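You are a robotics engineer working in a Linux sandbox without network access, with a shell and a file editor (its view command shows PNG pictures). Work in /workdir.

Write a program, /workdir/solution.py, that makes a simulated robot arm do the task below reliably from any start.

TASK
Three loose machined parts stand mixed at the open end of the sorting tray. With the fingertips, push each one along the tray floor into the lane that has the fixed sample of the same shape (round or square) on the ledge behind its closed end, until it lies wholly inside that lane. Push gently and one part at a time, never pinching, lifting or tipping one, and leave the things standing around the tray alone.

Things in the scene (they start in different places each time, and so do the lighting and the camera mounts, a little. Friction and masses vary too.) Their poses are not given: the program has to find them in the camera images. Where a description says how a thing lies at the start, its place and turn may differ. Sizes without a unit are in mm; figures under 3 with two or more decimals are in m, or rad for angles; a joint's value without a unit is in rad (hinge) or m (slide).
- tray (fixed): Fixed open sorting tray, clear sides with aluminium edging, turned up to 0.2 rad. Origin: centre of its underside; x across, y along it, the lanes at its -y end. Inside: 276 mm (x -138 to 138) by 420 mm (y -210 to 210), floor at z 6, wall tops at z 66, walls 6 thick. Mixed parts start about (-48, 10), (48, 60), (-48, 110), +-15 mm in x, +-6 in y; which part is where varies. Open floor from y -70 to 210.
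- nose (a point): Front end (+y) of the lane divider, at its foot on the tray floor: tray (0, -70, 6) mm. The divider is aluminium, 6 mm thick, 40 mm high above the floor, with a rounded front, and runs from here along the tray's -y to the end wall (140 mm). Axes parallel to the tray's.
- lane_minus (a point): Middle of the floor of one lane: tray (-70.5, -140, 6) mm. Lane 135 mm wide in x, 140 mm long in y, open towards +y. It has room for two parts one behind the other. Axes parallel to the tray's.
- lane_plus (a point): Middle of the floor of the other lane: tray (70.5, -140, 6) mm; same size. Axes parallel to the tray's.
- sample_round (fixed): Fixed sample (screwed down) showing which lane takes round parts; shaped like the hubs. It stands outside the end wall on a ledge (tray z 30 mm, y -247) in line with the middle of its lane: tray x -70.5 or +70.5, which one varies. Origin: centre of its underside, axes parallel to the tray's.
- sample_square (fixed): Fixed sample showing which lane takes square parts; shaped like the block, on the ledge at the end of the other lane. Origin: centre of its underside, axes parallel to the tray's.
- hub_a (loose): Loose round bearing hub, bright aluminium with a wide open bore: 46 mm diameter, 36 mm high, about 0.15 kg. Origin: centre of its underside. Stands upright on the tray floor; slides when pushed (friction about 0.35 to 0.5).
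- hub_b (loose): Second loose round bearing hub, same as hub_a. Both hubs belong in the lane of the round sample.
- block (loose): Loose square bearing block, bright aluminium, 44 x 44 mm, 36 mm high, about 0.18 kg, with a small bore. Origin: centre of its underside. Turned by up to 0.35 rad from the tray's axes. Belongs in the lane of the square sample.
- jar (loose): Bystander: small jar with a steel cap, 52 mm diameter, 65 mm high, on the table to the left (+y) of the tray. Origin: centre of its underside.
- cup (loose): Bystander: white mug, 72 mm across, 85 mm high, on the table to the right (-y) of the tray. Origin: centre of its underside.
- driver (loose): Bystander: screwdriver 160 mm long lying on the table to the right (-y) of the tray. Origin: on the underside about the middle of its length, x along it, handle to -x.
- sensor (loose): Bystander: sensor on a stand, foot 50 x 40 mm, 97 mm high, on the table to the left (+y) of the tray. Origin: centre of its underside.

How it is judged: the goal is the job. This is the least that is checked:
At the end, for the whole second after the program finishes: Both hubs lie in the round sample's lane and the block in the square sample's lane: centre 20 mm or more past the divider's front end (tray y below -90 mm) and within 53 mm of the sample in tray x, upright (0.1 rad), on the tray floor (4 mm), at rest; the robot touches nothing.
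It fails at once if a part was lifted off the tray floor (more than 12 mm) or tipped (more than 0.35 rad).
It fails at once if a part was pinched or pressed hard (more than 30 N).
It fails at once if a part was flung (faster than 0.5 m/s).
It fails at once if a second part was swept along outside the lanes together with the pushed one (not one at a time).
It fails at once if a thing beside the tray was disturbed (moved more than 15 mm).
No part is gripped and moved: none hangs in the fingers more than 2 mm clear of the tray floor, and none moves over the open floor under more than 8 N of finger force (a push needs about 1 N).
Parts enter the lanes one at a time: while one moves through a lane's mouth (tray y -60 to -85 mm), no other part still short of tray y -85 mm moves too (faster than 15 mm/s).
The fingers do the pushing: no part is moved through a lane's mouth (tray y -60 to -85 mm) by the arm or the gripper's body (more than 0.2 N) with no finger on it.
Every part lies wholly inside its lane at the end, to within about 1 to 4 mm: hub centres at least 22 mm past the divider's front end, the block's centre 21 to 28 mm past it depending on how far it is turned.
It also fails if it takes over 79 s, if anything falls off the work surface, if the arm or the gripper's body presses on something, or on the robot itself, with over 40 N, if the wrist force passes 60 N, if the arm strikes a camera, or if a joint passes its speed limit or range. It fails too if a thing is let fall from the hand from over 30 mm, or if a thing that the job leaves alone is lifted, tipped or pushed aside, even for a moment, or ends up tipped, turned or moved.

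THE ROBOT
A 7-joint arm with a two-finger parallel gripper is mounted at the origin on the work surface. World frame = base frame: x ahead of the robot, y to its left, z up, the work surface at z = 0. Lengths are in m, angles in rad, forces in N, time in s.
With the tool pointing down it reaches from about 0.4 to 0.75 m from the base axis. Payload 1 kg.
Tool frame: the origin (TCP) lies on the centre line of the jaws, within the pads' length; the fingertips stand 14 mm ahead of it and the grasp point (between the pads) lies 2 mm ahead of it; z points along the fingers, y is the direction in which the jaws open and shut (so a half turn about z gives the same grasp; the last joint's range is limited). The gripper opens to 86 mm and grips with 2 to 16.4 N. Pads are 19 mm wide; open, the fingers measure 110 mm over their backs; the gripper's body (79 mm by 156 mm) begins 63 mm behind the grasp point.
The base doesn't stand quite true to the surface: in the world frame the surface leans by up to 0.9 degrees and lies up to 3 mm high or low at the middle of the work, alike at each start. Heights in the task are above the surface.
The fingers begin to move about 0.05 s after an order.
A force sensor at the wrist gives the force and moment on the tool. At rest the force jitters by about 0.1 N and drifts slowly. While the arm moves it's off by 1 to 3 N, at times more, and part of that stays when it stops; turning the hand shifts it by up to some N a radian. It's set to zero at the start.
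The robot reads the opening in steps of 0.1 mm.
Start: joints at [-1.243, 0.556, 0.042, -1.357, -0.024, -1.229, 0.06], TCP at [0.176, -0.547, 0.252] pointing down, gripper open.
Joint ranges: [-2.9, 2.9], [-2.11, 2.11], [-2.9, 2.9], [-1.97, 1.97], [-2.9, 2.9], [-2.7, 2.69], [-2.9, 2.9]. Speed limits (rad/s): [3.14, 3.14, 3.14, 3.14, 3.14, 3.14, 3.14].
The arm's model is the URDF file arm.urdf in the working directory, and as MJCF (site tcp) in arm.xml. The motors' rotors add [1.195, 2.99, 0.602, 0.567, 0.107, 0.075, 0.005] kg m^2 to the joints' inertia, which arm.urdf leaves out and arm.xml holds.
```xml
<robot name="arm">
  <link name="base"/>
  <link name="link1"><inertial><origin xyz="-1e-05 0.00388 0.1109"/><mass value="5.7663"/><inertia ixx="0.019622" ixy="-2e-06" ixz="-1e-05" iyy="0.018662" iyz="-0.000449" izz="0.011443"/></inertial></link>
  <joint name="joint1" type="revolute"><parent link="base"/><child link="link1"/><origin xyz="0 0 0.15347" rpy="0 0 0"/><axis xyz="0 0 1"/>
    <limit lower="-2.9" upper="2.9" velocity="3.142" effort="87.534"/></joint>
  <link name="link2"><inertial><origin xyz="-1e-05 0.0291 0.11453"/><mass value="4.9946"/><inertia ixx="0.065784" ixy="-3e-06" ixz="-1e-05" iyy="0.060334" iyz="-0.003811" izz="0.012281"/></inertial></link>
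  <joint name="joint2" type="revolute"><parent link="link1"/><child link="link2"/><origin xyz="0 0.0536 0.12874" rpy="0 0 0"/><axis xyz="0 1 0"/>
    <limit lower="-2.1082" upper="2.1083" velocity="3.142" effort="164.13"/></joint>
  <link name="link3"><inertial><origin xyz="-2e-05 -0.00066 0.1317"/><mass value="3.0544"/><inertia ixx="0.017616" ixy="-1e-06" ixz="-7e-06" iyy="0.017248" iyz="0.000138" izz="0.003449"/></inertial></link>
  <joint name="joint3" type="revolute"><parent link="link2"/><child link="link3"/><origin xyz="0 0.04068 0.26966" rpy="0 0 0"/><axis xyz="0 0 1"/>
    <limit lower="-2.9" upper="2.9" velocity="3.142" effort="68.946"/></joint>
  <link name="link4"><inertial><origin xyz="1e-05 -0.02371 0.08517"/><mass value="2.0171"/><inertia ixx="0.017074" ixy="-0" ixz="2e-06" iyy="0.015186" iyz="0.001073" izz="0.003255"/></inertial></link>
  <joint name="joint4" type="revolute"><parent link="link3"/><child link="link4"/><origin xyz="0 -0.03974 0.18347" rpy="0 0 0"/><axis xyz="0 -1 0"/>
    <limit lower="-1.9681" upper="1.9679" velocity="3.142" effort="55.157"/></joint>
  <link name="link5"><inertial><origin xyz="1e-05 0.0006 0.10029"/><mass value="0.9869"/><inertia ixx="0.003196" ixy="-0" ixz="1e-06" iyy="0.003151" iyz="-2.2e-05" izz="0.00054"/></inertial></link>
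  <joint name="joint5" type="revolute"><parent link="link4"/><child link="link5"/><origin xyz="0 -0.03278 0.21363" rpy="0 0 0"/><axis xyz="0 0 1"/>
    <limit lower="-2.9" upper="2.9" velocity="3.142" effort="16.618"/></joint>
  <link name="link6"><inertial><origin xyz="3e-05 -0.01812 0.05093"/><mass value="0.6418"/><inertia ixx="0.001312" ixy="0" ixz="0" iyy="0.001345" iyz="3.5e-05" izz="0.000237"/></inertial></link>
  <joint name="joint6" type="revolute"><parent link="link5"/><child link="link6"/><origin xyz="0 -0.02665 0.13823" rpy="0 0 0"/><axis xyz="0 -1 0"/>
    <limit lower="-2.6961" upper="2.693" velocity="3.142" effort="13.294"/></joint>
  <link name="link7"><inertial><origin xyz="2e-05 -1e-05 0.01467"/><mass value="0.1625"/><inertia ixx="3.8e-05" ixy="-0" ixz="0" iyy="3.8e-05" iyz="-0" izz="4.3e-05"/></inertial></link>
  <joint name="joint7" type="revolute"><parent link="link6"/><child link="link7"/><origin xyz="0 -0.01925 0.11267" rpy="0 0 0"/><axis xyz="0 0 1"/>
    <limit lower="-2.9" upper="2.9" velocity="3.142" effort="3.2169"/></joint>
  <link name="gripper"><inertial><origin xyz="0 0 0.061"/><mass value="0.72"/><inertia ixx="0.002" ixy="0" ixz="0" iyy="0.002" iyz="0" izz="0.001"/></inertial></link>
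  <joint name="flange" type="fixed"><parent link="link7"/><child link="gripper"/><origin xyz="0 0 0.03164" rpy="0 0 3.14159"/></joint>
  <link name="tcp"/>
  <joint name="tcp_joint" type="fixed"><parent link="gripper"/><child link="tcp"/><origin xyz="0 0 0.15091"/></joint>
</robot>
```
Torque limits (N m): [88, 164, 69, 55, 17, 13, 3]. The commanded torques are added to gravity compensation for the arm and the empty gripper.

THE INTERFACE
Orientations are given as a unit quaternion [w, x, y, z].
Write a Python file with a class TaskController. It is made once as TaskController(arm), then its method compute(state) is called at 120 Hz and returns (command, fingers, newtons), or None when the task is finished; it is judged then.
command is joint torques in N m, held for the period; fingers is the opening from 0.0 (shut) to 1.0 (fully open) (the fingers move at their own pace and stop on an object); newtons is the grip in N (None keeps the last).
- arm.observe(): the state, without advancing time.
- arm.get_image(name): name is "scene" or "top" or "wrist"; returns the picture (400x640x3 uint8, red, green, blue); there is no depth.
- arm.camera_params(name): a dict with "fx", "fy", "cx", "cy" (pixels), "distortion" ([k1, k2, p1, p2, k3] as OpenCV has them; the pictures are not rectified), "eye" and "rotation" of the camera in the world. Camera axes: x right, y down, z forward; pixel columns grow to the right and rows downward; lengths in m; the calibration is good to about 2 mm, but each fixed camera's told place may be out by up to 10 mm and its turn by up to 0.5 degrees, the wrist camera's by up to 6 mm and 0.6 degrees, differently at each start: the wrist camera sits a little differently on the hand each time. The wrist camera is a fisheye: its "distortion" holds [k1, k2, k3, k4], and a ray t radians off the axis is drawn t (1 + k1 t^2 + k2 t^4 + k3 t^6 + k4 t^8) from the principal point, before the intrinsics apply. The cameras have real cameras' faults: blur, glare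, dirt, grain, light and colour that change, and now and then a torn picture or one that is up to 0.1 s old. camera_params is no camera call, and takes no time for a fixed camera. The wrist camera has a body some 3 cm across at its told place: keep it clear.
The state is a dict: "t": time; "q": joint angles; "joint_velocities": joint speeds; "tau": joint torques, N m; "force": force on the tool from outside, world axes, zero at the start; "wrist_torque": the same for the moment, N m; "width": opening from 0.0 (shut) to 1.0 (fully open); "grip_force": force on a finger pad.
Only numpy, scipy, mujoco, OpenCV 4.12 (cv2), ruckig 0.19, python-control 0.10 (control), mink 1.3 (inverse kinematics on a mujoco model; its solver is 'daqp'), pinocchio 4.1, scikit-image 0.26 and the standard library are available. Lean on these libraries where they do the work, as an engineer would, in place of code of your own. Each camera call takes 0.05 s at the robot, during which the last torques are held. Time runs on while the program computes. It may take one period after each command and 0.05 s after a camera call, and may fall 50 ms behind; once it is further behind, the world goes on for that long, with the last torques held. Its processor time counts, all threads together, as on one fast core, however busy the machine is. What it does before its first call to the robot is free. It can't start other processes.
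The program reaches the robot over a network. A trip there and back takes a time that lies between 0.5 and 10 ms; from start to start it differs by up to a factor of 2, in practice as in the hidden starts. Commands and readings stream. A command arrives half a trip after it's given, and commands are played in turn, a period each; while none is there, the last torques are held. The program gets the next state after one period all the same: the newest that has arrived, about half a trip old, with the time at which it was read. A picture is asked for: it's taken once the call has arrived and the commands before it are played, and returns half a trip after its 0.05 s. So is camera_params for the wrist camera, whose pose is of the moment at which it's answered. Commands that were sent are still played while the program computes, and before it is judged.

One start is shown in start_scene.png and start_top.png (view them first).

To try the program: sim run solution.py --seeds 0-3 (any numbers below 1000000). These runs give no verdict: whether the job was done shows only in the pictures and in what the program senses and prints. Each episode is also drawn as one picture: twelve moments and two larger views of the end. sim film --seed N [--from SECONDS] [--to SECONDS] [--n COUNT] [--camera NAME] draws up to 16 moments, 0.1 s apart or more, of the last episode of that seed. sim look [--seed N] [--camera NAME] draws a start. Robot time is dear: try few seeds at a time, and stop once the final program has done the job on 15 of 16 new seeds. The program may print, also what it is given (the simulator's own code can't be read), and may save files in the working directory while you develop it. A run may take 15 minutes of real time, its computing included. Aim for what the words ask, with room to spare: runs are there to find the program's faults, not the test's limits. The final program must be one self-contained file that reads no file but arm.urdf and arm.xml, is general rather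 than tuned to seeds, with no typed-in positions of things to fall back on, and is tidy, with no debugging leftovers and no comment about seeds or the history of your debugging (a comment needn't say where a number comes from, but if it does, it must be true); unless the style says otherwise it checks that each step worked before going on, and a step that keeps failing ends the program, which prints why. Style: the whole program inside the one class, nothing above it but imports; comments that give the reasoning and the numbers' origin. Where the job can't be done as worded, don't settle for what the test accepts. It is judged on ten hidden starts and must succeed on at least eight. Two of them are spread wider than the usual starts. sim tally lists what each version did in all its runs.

View /workdir/start_scene.png

View /workdir/start_top.png

```bash
cd /workdir; ls -la; cat arm.xml; sim --help; nproc
```

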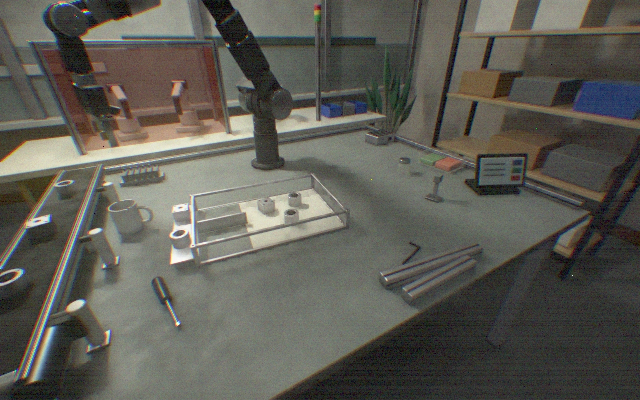

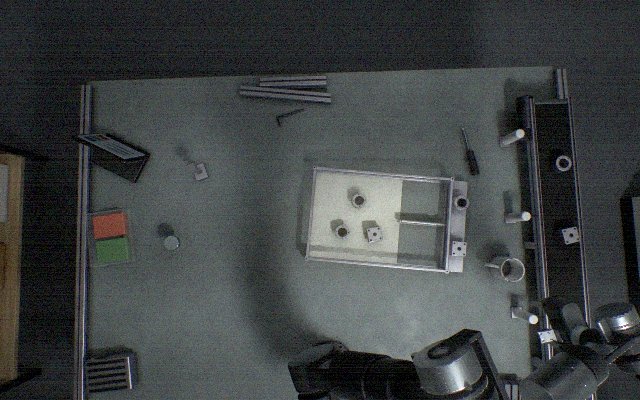

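```text
total 1036
drwxr-xr-x  3 agent agent   4096 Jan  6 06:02 .
drwxr-xr-x 23 root  root    4096 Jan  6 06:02 ..
-rw-r--r--  1 agent agent   3485 Jan  1  1970 arm.urdf
-rw-r--r--  1 agent agent   2420 Jan  1  1970 arm.xml
drwxr-xr-x  2 agent agent   4096 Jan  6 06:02 pics
-rw-r--r--  1 agent agent 493755 Jan  1  1970 start_scene.png
-rw-r--r--  1 agent agent 542004 Jan  1  1970 start_top.png
<mujoco model="arm">
  <compiler angle="radian" eulerseq="XYZ"/>
  <worldbody>
    <body name="link1" pos="0 0 0.15347" euler="0 0 0">
      <joint name="joint1" axis="0 0 1" range="-2.9 2.9" armature="1.2"/>
      <inertial pos="-1e-05 0.00388 0.1109" mass="5.7663" fullinertia="0.019622 0.018662 0.011443 -2e-06 -1e-05 -0.000449"/>
      <body name="link2" pos="0 0.0536 0.12874" euler="0 0 0">
        <joint name="joint2" axis="0 1 0" range="-2.1082 2.1083" armature="2.99"/>
        <inertial pos="-1e-05 0.0291 0.11453" mass="4.9946" fullinertia="0.065784 0.060334 0.012281 -3e-06 -1e-05 -0.003811"/>
        <body name="link3" pos="0 0.04068 0.26966" euler="0 0 0">
          <joint name="joint3" axis="0 0 1" range="-2.9 2.9" armature="0.602"/>
          <inertial pos="-2e-05 -0.00066 0.1317" mass="3.0544" fullinertia="0.017616 0.017248 0.003449 -1e-06 -7e-06 0.000138"/>
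          <body name="link4" pos="0 -0.03974 0.18347" euler="0 0 0">
            <joint name="joint4" axis="0 -1 0" range="-1.9681 1.9679" armature="0.567"/>
            <inertial pos="1e-05 -0.02371 0.08517" mass="2.0171" fullinertia="0.017074 0.015186 0.003255 -0 2e-06 0.001073"/>
            <body name="link5" pos="0 -0.03278 0.21363" euler="0 0 0">
              <joint name="joint5" axis="0 0 1" range="-2.9 2.9" armature="0.107"/>
              <inertial pos="1e-05 0.0006 0.10029" mass="0.9869" fullinertia="0.003196 0.003151 0.00054 -0 1e-06 -2.2e-05"/>
              <body name="link6" pos="0 -0.02665 0.13823" euler="0 0 0">
                <joint name="joint6" axis="0 -1 0" range="-2.6961 2.693" armature="0.075"/>
                <inertial pos="3e-05 -0.01812 0.05093" mass="0.6418" fullinertia="0.001312 0.001345 0.000237 0 0 3.5e-05"/>
                <body name="link7" pos="0 -0.01925 0.11267" euler="0 0 0">
                  <joint name="joint7" axis="0 0 1" range="-2.9 2.9" armature="0.00458"/>
                  <inertial pos="2e-05 -1e-05 0.01467" mass="0.1625" fullinertia="3.8e-05 3.8e-05 4.3e-05 -0 0 -0"/>
                  <body name="gripper" pos="0 0 0.03164" euler="0 0 3.14159">
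                    <inertial pos="0 0 0.061" mass="0.72" diaginertia="0.002 0.002 0.001"/>
                    <site name="tcp" pos="0 0 0.15091"/>
                  </body>
                </body>
              </body>
            </body>
          </body>
        </body>
      </body>
    </body>
  </worldbody>
</mujoco>usage: sim [-h] {run,look,film,tally} ...

positional arguments:
  {run,look,film,tally}

options:
  -h, --help            show this help message and exit
4
```

```bash
cd /workdir; for c in run look film tally; do sim $c --help; done; ls pics; python -c "
import cv2
for n,b in (('top',(280,140,500,300)),('scene',(150,150,370,290))):
    i=cv2.imread(f'start_{n}.png')[b[1]:b[3],b[0]:b[2]]
    cv2.imwrite(f'/tmp/{n}.png',cv2.resize(i,None,fx=5,fy=5,interpolation=cv2.INTER_CUBIC))
"; python -c "import matplotlib; print(matplotlib.__version__)"
```

View /tmp/top.png

View /tmp/scene.png

```text
usage: sim run [-h] [--seeds SEEDS] [--film] program

positional arguments:
  program

options:
  -h, --help     show this help message and exit
  --seeds SEEDS
  --film
usage: sim look [-h] [--seed SEED] [--camera CAMERA]

options:
  -h, --help       show this help message and exit
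  --seed SEED
  --camera CAMERA
usage: sim film [-h] [--seed SEED] [--from START] [--to STOP] [--n N]
                [--camera CAMERA]

options:
  -h, --help       show this help message and exit
  --seed SEED
  --from START
  --to STOP
  --n N
  --camera CAMERA
usage: sim tally [-h] [program]

positional arguments:
  program

options:
  -h, --help  show this help message and exit
3.11.2
```

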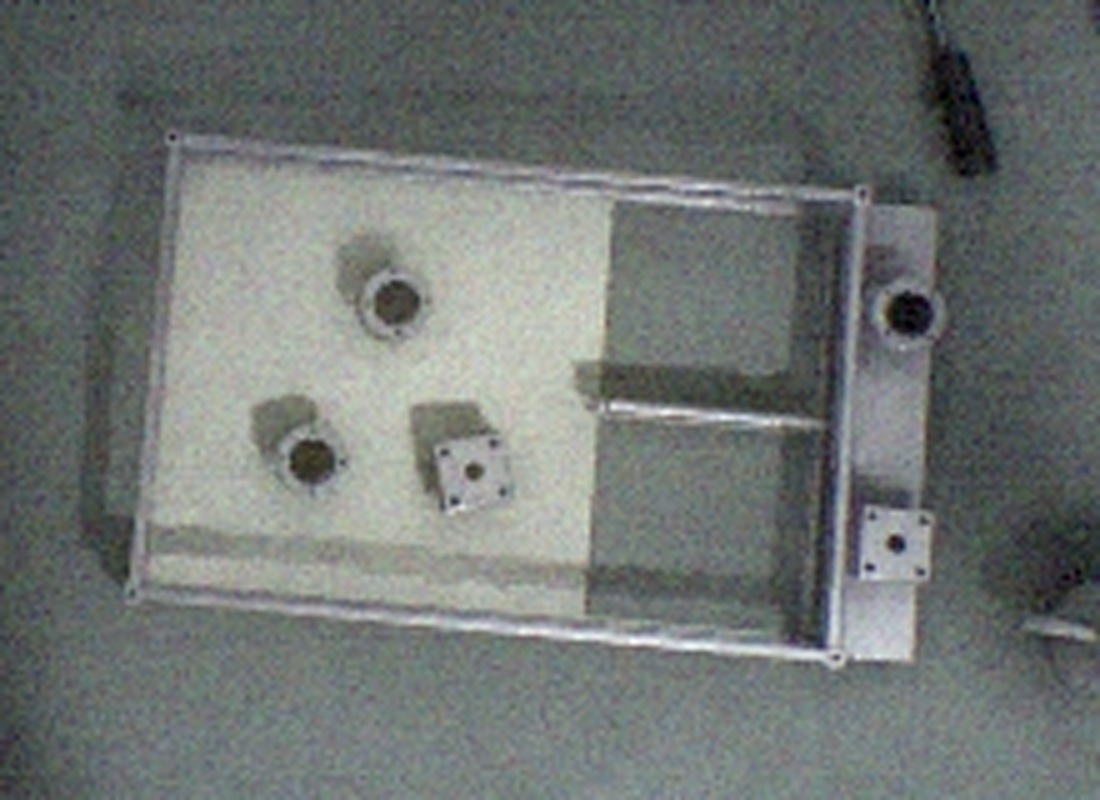

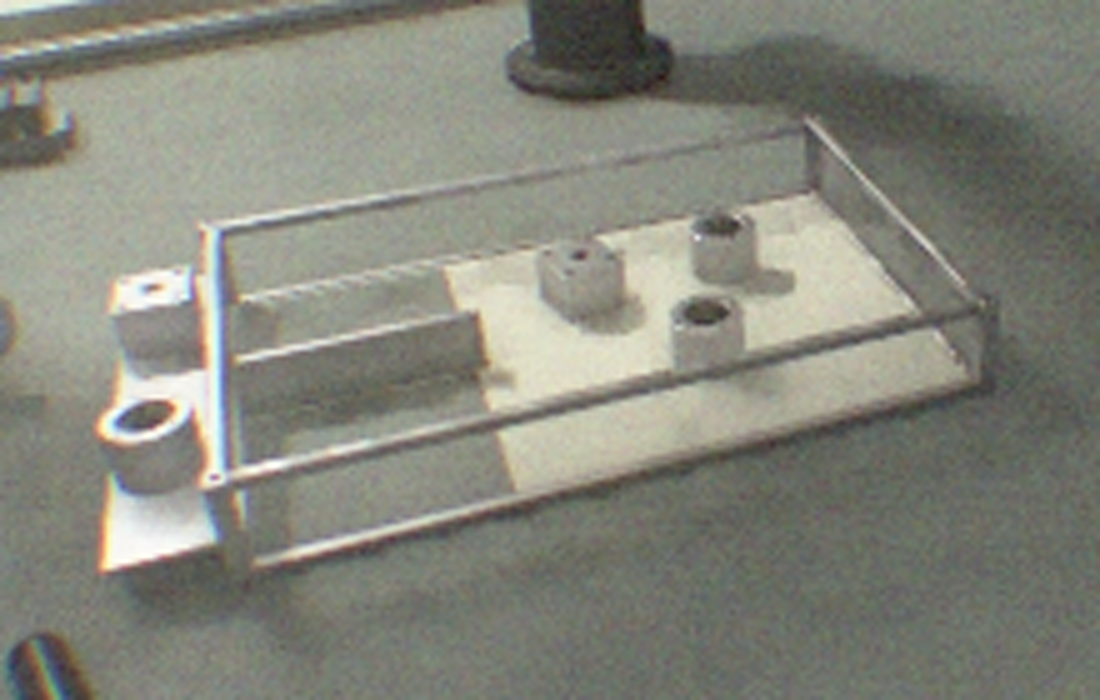

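```bash
cd /workdir; for s in 1 2 3 4 5 6; do sim look --seed $s --camera top; done; sim look --seed 1 --camera wrist; ls pics
```

```text
picture: /workdir/pics/look_1.png
picture: /workdir/pics/look_2.png
picture: /workdir/pics/look_3.png
picture: /workdir/pics/look_4.png
picture: /workdir/pics/look_5.png
picture: /workdir/pics/look_6.png
picture: /workdir/pics/look_7.png
look_1.png
look_2.png
look_3.png
look_4.png
look_5.png
look_6.png
look_7.png
```

```bash
cd /workdir; python -c "
import cv2,numpy as np
I=[cv2.imread(f'pics/look_{k}.png') for k in range(1,8)]
print([i.shape for i in I])
I=[cv2.resize(i,(640,400)) for i in I]
I.append(I[0]*0)
cv2.imwrite('/tmp/m.png',np.vstack([np.hstack(I[k:k+2]) for k in (0,2,4,6)]))
"
```

View /tmp/m.png

```text
[(400, 640, 3), (400, 640, 3), (400, 640, 3), (400, 640, 3), (400, 640, 3), (400, 640, 3), (400, 640, 3)]
```

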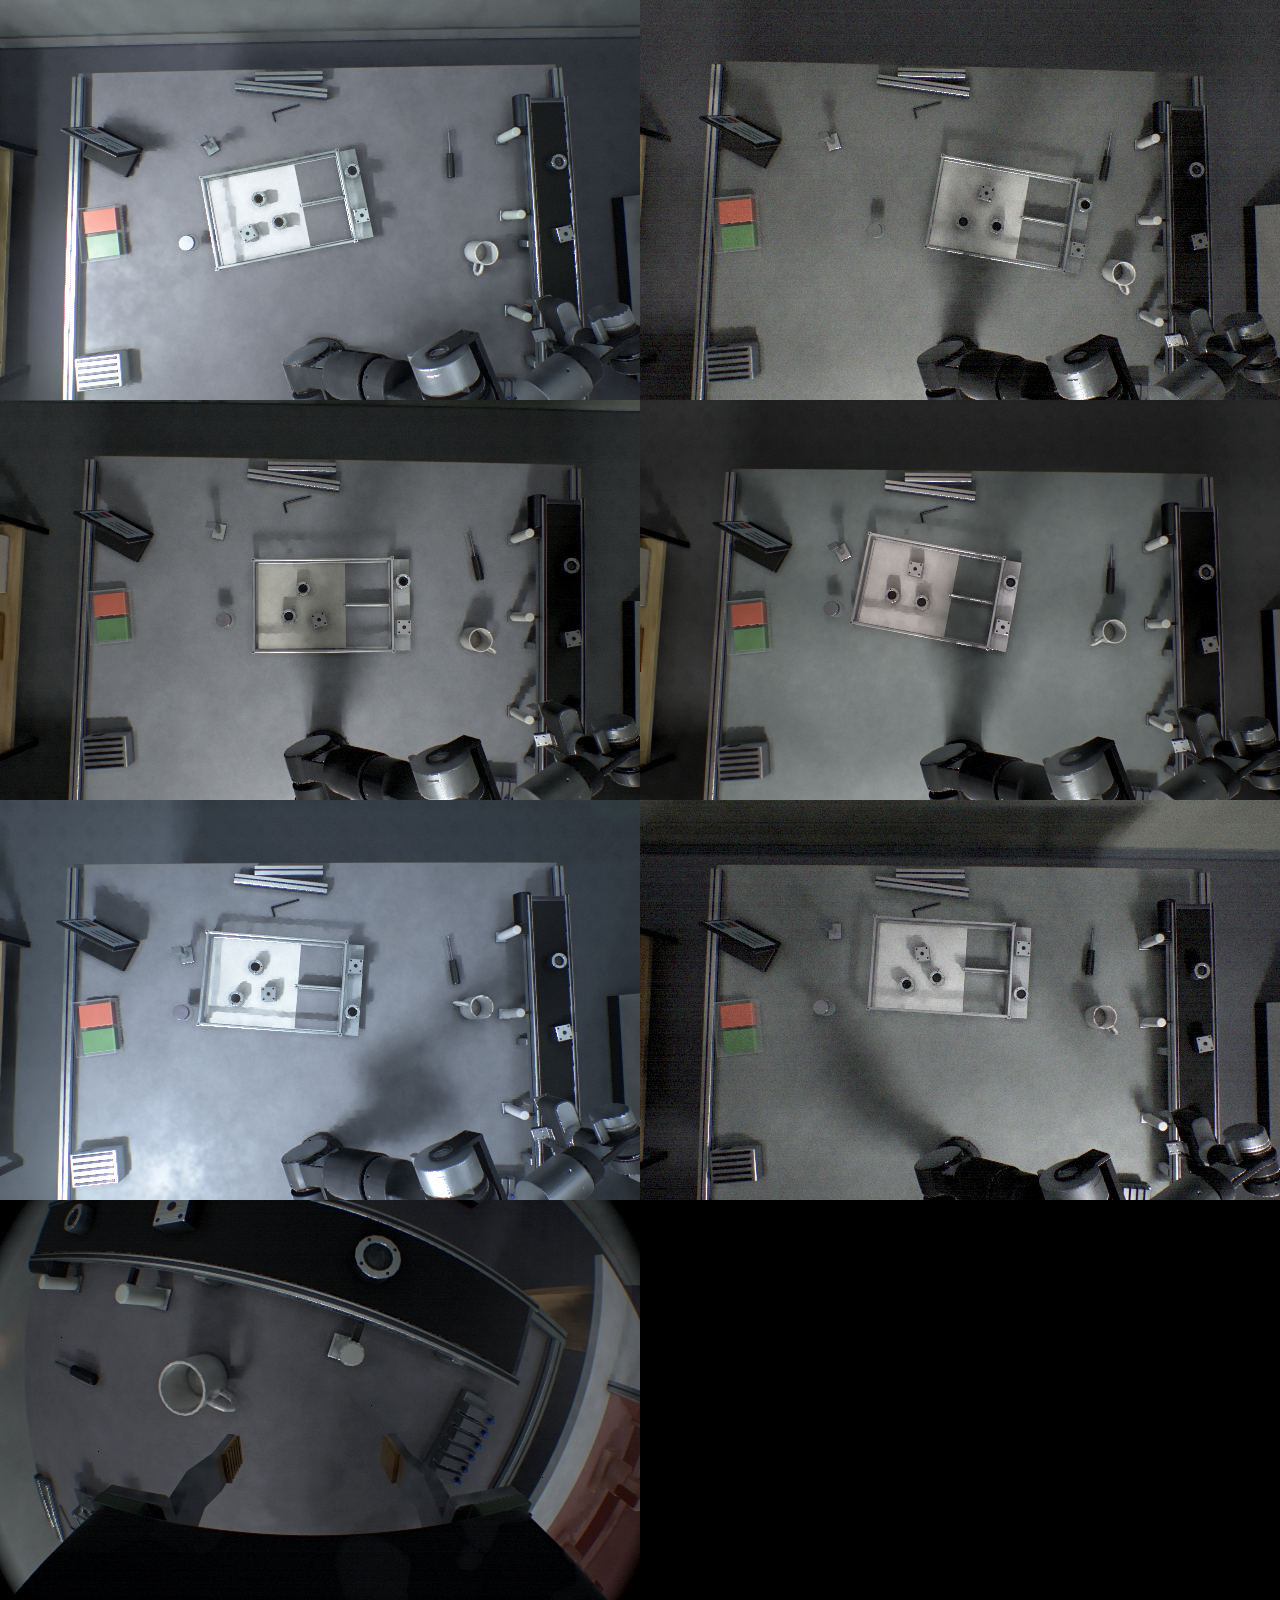

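```bash
cd /workdir; mkdir -p dev data; cat > dev/grab.py <<'E'
import numpy as np, pickle, time, glob
class TaskController:
    def __init__(s, arm):
        s.arm=arm; s.k=0; s.d={'top':[], 'scene':[], 'wrist':[],'st':[]}
    def compute(s, st):
        s.k+=1; s.d['st'].append(st)
        if s.k<=5:
            s.d['top'].append(s.arm.get_image('top'))
        elif s.k==6:
            for n in ('scene','wrist'): s.d[n].append(s.arm.get_image(n))
            s.d['par']={n:s.arm.camera_params(n) for n in ('top','scene','wrist')}
        else:
            print(s.d['par'], st)
            pickle.dump(s.d,open('/workdir/data/g_%d.pkl'%(time.time()*1000),'wb')); return None
        return np.zeros(7),1.0,None
E
sim run dev/grab.py --seeds 0-5 2>&1 | cut -c1-2500 | head -40; ls data
```

```text
seed 0: ran (1.71 s)
  peaks (forces smoothed over 0.04 s; joint_speed as a share of its limit): {'wrist_N': 0.89, 'joint_speed': 0.02}
  printed:
    {'top': {'fx': 384.2166666666667, 'fy': 384.0944444444445, 'cx': 321.66666666666663, 'cy': 199.23888888888888, 'distortion': array([ 7.630e-03, -4.988e-02, -9.000e-05, -4.700e-04,  3.309e-02]), 'eye': array([ 0.43502425, -0.02176001,  1.21657311]), 'rotation': array([ 0.02680376, -0.7029803 ,  0.7104313 , -0.0196883 ])}, 'scene': {'fx': 273.29629629629625, 'fy': 273.29629629629625, 'cx': 319.5, 'cy': 199.5, 'distortion': array([-0.0058,  0.0002,  0.    ,  0.    ,  0.    ]), 'eye': array([ 1.18016399, -0.38047679,  0.51910857]), 'rotation': array([-0.42685272,  0.74741996,  0.44652239, -0.24449523])}, 'wrist': {'fx': 265.145, 'fy': 265.475, 'cx': 315.96, 'cy': 198.75, 'distortion': array([-1.84e-02, -1.22e-03, -1.33e-03,  4.00e-05]), 'eye': array([ 0.19646547, -0.6073423 ,  0.37555144]), 'rotation': array([-0.01990252, -0.15382377,  0.97879555,  0.13379617])}} {'t': 0.4083, 'q': array([-1.24325665,  0.56563435,  0.04359417, -1.36608452, -0.02157976,
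           -1.22928445,  0.06029843]), 'joint_velocities': array([ 6.30975608e-05, -2.66060488e-04, -6.17049234e-04, -1.16299063e-03,
            1.47544442e-07, -2.48264478e-04,  2.77714295e-04]), 'tau': array([-1.93589773e-01, -2.93740414e+01, -1.77261761e+00,  9.37645477e+00,
           -6.33423424e-01, -2.84142094e-02,  4.50537175e-03]), 'force': array([-0.33905436, -0.29538561,  0.30194052]), 'wrist_torque': array([-0.01364928,  0.00762684,  0.00086589]), 'grip_force': 0.0, 'width': 0.9999532382511106}
seed 1: ran (1.71 s)
  peaks (forces smoothed over 0.04 s; joint_speed as a share of its limit): {'wrist_N': 0.89, 'joint_speed': 0.02}
  printed:
    {'top': {'fx': 384.2166666666667, 'fy': 384.0944444444445, 'cx': 321.66666666666663, 'cy': 199.23888888888888, 'distortion': array([ 7.630e-03, -4.988e-02, -9.000e-05, -4.700e-04,  3.309e-02]), 'eye': array([ 0.41258261, -0.00989556,  1.2346162 ]), 'rotation': array([ 0.03253654, -0.69923844,  0.71383988, -0.0209664 ])}, 'scene': {'fx': 273.29629629629625, 'fy': 273.29629629629625, 'cx': 319.5, 'cy': 199.5, 'distortion': array([-0.0058,  0.0002,  0.    ,  0.    ,  0.    ]), 'eye': array([ 1.18466081, -0.40020842,  0.47665766]), 'rotation': array([-0.44531833,  0.74444862,  0.4329003 , -0.24512274])}, 'wrist': {'fx': 265.145, 'fy': 265.475, 'cx': 315.96, 'cy': 198.75, 'distortion': array([-1.84e-02, -1.22e-03, -1.33e-03,  4.00e-05]), 'eye': array([ 0.19645584, -0.60734797,  0.37557223]), 'rotation': array([-0.01990117, -0.15382701,  0.97879826,  0.13377279])}} {'t': 0.4083, 'q': array([-1.24325645,  0.56563511,  0.04359497, -1.36608491, -0.02157904,
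           -1.22928256,  0.0602987 ]), 'joint_velocities': array([ 2.19640586e-04, -3.00532579e-04,  3.40244407e-04, -1.05162378e-03,
            1.17729642e-03, -3.81540362e-05, -7.91425247e-04]), 'tau': array([-1.89559175e-01, -2.93690963e+01, -1.78454033e+00,  9.37060020e+00,
           -6.39333975e-01, -2.88748634e-02,  1.27582874e-02]), 'force': array([-0.02650644,  0.11977657,  0.32777876]), 'wrist_torque': array([ 2.31630578e-05,  1.61377034e-02, -3.17274928e-03]), 'grip_force': 0.0, 'width': 0.9999532382511106}
seed 2: ran (1.71 s)
  peaks (forces smoothed over 0.04 s; joint_speed as a share of its limit): {'wrist_N': 0.89, 'joint_speed': 0.02}
  printed:
    {'top': {'fx': 384.2166666666667, 'fy': 384.0944444444445, 'cx': 321.66666666666663, 'cy': 199.23888888888888, 'distortion': array([ 7.630e-03, -4.988e-02, -9.000e-05, -4.700e-04,  3.309e-02]), 'eye': array([0.42752488, 0.0050271 , 1.2445669 ]), 'rotation': array([-0.02181429,  0.71169094, -0.70151775,  0.0298831 ])}, 'scene': {'fx': 273.29629629629625, 'fy': 273.29629629629625, 'cx': 319.5, 'cy': 199.5, 'distortion': array([-0.0058,  0.0002,  0.    ,  0.    ,  0.    ]), 'eye': array([ 1.19817892, -0.37087673,  0.50101561]), 'rotation': array([-0.4215573 ,  0.74632016,  0.44640598, -0.25693842])}, 'wrist': {'fx': 265.145, 'fy': 265.475, 'cx': 315.96, 'cy': 198.75, 'distortion': array([-1.84e-02, -1.22e-03, -1.33e-03,  4.00e-05]), 'eye': array([ 0.19644101, -0.60736272,  0.37557011]), 'rotation': array([-0.01990117, -0.15382701,  0.97879826,  0.13377279])}} {'t': 0.4083, 'q': array([-1.2432586 ,  0.56563356,  0.04359483, -1.36608362, -0.02157639,
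           -1.22928202,  0.06030011]), 'joint_velocities': array([-2.36203979e-04, -2.41362431e-04,  1.97693223e-04, -2.87471906e-05,
            2.82398219e-04, -6.66225428e-04, -1.00428763e-04]), 'tau': array([-1.97162079e-01, -2.93752069e+01, -1.77688991e+00,  9.37093604e+00,
           -6.35227303e-01, -2.31477442e-02, -5.56555495e-03]), 'force': array([-0.1197444 , -0.08609137,  0.16023025]), 'wrist_torque': array([-0.00978333, -0.002577  ,  0.0015928 ]), 'grip_force': 0.0, 'width': 0.9999532382511106}
seed 3: ran (1.71 s)
  peaks (forces smoothed over 0.04 s; joint_speed as a share of its limit): {'wrist_N': 0.89, 'joint_speed': 0.02}
  printed:
    {'top': {'fx': 384.2166666666667, 'fy': 384.0944444444445, 'cx': 321.66666666666663, 'cy': 199.23888888888888, 'distortion': array([ 7.630e-03, -4.988e-02, -9.000e-05, -4.700e-04,  3.309e-02]), 'eye': array([ 0.44008914, -0.01152168,  1.2444245 ]), 'rotation': array([-0.02163354,  0.7150602 , -0.69868155,  0.00806254])}, 'scene': {'fx': 273.29629629629625, 'fy': 273.29629629629625, 'cx': 319.5, 'cy': 199.5, 'distortion': array([-0.0058,  0.0002,  0.    ,  0.    ,  0.    ]), 'eye': array([ 1.19870523, -0.385432  ,  0.50240317]), 'rotation': array([-0.42411905,  0.74742813,  0.44586518, -0.25035667])}, 'wrist': {'fx': 265.145, 'fy': 265.475, 'cx': 315.96, 'cy': 198.75, 'distortion': array([-1.84e-02, -1.22e-03, -1.33e-03,  4.00e-05]), 'eye': array([ 0.19645624, -0.60734439,  0.37554953]), 'rotation': array([-0.01990252, -0.15382377,  0.97879555,  0.13379617])}} {'t': 0.4083, 'q': array([-1.24325835,  0.56563427,  0.04359542, -1.36608753, -0.02157979,
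           -1.22928254,  0.06029588]), 'joint_velocities': array([-1.46285006e-05,  9.83644043e-05, -1.86896854e-05,  3.35080587e-04,
            8.32228970e-04,  1.14707235e-04,  3.58133579e-04]), 'tau': array([-1.95586731e-01, -2.93735721e+01, -1.76740091e+00,  9.37084668e+00,
           -6.24575309e-01, -1.91607153e-02,  1.05267289e-03]), 'force': array([-0.08726499, -0.05378419,  0.10569758]), 'wrist_torque': array([-0.0041598 ,  0.01078139,  0.00808919]), 'grip_force': 0.0, 'width': 0.9999532382511106}
seed 4: ran (1.71 s)
  peaks (forces smoothed over 0.04 s; joint_speed as a share of its limit): {'wrist_N': 0.89, 'joint_speed': 0.02}
  printed:
    {'top': {'fx': 384.2166666666667, 'fy': 384.0944444444445, 'cx': 321.66666666666663, 'cy': 199.23888888888888, 'distortion': array([ 7.630e-03, -4.988e-02, -9.000e-05, -4.700e-04,  3.309e-02]), 'eye': array([ 0.41445996, -0.0235981 ,  1.23608941]), 'rotation': array([-0.03786066,  0.70941009, -0.70354306,  0.0181949 ])}, 'scene': {'fx': 273.29629629629625, 'fy': 273.29629629629625, 'cx': 319.5, 'cy': 199.5, 'distortion': array([-0.0058,  0.0002,  0.    ,  0.    ,  0.    ]), 'eye': array([ 1.1958512 , -0.3616005 ,  0.50575925]), 'rotation': array([-0.43376191,  0.74008842,  0.44327144, -0.26005801])}, 'wrist': {'fx': 265.145, 'fy': 265.475, 'cx': 315.96, 'cy': 198.75, 'distortion': array([-1.84e-02, -1.22e-03, -1.33e-03,  4.00e-05]), 'eye': array([ 0.19645554, -0.60734586,  0.37557196]), 'rotation': array([-0.01990117, -0.15382701,  0.97879826,  0.13377279])}} {'t': 0.4083, 'q': array([-1.24325778,  0.56563584,  0.04359357, -1.36608423, -0.02158166,
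           -1.22928349,  0.0602996 ]), 'joint_velocities': array([ 5.64825281e-04,  6.51669744e-04,  3.66926422e-05, -2.18414621e-04,
           -5.17571569e-04,  5.70633144e-04, -7.98010670e-04]), 'tau': array([-1.86397331e-01, -2.93652032e+01, -1.77039631e+00,  9.36416964e+00,
           -6.33070220e-01, -2.20260448e-02, -6.22445031e-04]), 'force': array([0.07386495, 0.12603058, 0.42628392]), 'wrist_torque': array([-0.00222814,  0.0104608 , -0.00189247]), 'grip_force': 0.0, 'width': 0.9999532382511106}
seed 5: ran (1.71 s)
  peaks (forces smoothed over 0.04 s; joint_speed as a share of its limit): {'wrist_N': 0.89, 'joint_speed': 0.02}
  printed:
    {'top': {'fx': 384.2166666666667, 'fy': 384.0944444444445, 'cx': 321.66666666666663, 'cy': 199.23888888888888, 'distortion': array([ 7.630e-03, -4.988e-02, -9.000e-05, -4.700e-04,  3.309e-02]), 'eye': array([4.24606795e-01, 7.56760574e-04, 1.22522583e+00]), 'rotation': array([ 0.01987953, -0.70011519,  0.71335457, -0.02384927])}, 'scene': {'fx': 273.29629629629625, 'fy': 273.29629629629625, 'cx': 319.5, 'cy': 199.5, 'distortion': array([-0.0058,  0.0002,  0.    ,  0.    ,  0.    ]), 'eye': array([ 1.18839431, -0.38996072,  0.50319655]), 'rotation': array([-0.43565923,  0.74318343,  0.44553407, -0.24367768])}, 'wrist': {'fx': 265.145, 'fy': 265.475, 'cx': 315.96, 'cy': 198.75, 'distortion': array([-1.84e-02, -1.22e-03, -1.33e-03,  4.00e-05]), 'eye': array([ 0.19644939, -0.60736046,  0.3755719 ]), 'rotation': array([-0.01990117, -0.15382701,  0.97879826,  0.13377279])}} {'t': 0.4083, 'q': array([-1.24325681,  0.56563283,  0.04359368, -1.36608496, -0.02157912,
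           -1.22928086,  0.06029797]), 'joint_velocities': array([ 7.76988150e-05,  7.03906284e-04, -2.47876967e-04,  7.93224923e-04,
g_1799215536511.pkl
g_1799215536901.pkl
g_1799215537978.pkl
g_1799215540033.pkl
g_1799215547437.pkl
g_1799215548154.pkl
```

```bash
cd /workdir; cat > dev/a.py <<'E'
import numpy as np,pickle,glob,mujoco,cv2
from scipy.spatial.transform import Rotation as Ro
np.set_printoptions(precision=4,suppress=True,linewidth=150)
D=pickle.load(open(sorted(glob.glob('data/g_*'))[0],'rb'))
m=mujoco.MjModel.from_xml_path('arm.xml');d=mujoco.MjData(m)
for s in D['st']: print(s['t'],s['q'],s['joint_velocities'])
d.qpos[:]=D['st'][-1]['q'];mujoco.mj_forward(m,d)
R=d.site_xmat[0].reshape(3,3);p=d.site_xpos[0];print(p,R,d.qfrc_bias,D['st'][-1]['tau'])
w=D['par']['wrist'];print(R.T@(w['eye']-p)); print(R.T@Ro.from_quat(w['rotation'],scalar_first=True).as_matrix())
M=np.zeros((7,7));mujoco.mj_fullM(m,M,d.qM) if hasattr(d,'qM') else None;print(M, mujoco.__version__)
i=D['wrist'][0][...,::-1]
cv2.imwrite('/tmp/m.png',cv2.resize((255*(i/255.)**.6).astype('uint8'),None,fx=2,fy=2,interpolation=cv2.INTER_CUBIC))
E
python dev/a.py
```

View /tmp/m.png

```text
0.0 [-1.2432  0.566   0.0437 -1.3664 -0.0214 -1.2293  0.0603] [ 0.0001  0.0005 -0.0002 -0.0005 -0.     -0.0005 -0.    ]
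0.0583 [-1.2432  0.5652  0.0435 -1.3657 -0.0217 -1.2292  0.0603] [ 0.0002  0.0004  0.0011  0.0002 -0.      0.0005 -0.0003]
0.1167 [-1.2433  0.5658  0.0436 -1.3663 -0.0215 -1.2293  0.0603] [-0.0002 -0.     -0.0004  0.0006  0.0003  0.0004 -0.0004]
0.175 [-1.2433  0.5659  0.0437 -1.3663 -0.0215 -1.2293  0.0603] [ 0.0004  0.0009 -0.0003 -0.0004 -0.0004  0.0004  0.0007]
0.2333 [-1.2432  0.5655  0.0436 -1.366  -0.0216 -1.2293  0.0603] [ 0.0001 -0.0009 -0.0001  0.0005  0.0001  0.0001  0.0002]
0.2917 [-1.2433  0.5657  0.0436 -1.3662 -0.0216 -1.2293  0.0603] [ 0.0005  0.0005  0.0009 -0.0005  0.0001  0.0004  0.0002]
0.4083 [-1.2433  0.5656  0.0436 -1.3661 -0.0216 -1.2293  0.0603] [-0.      0.0001 -0.      0.0003  0.0008  0.0001  0.0004]
[ 0.1758 -0.5432  0.2437] [[ 0.3066 -0.9518 -0.0039]
 [-0.9516 -0.3067  0.0187]
 [-0.019  -0.002  -0.9998]] [  0.     -29.6799  -1.7692   9.3091  -0.6243  -0.0375   0.    ] [ -0.1956 -29.3736  -1.7674   9.3708  -0.6246  -0.0192   0.0011]
[ 0.0649 -0.0003 -0.1331]
[[-0.0002 -0.9683 -0.2497]
 [ 1.     -0.0002 -0.0002]
 [ 0.0002 -0.2497  0.9683]]
Traceback (most recent call last):
  File "/workdir/dev/a.py", line 10, in <module>
    M=np.zeros((7,7));mujoco.mj_fullM(m,M,d.qM) if hasattr(d,'qM') else None;print(M, mujoco.__version__)
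                      ~~~~~~~~~~~~~~~^^^^^^^^^^
TypeError: mj_fullM(): incompatible function arguments. The following argument types are supported:
    1. (m: mujoco._structs.MjModel, d: mujoco._structs.MjData, dst: typing.Annotated[numpy.typing.NDArray[numpy.float64], "[m, n]", "flags.writeable", "flags.c_contiguous"]) -> None

Invoked with: <mujoco._structs.MjModel object at 0x7f83553354f0>, array([[0., 0., 0., 0., 0., 0., 0.],
       [0., 0., 0., 0., 0., 0., 0.],
       [0., 0., 0., 0., 0., 0., 0.],
       [0., 0., 0., 0., 0., 0., 0.],
       [0., 0., 0., 0., 0., 0., 0.],
       [0., 0., 0., 0., 0., 0., 0.],
       [0., 0., 0., 0., 0., 0., 0.]]), array([ 2.4926,  5.0008, -0.1726,  1.0316,  0.152 ,  0.6047,  0.971 ,  0.0007, -0.4249, -0.0033,  0.1446, -0.0289,  0.0848,  0.033 ,  0.1071,
        0.113 , -0.0031,  0.0615,  0.0217,  0.0158,  0.0068,  0.0056, -0.    ,  0.0003,  0.    , -0.0009,  0.    , -0.001 ])
```

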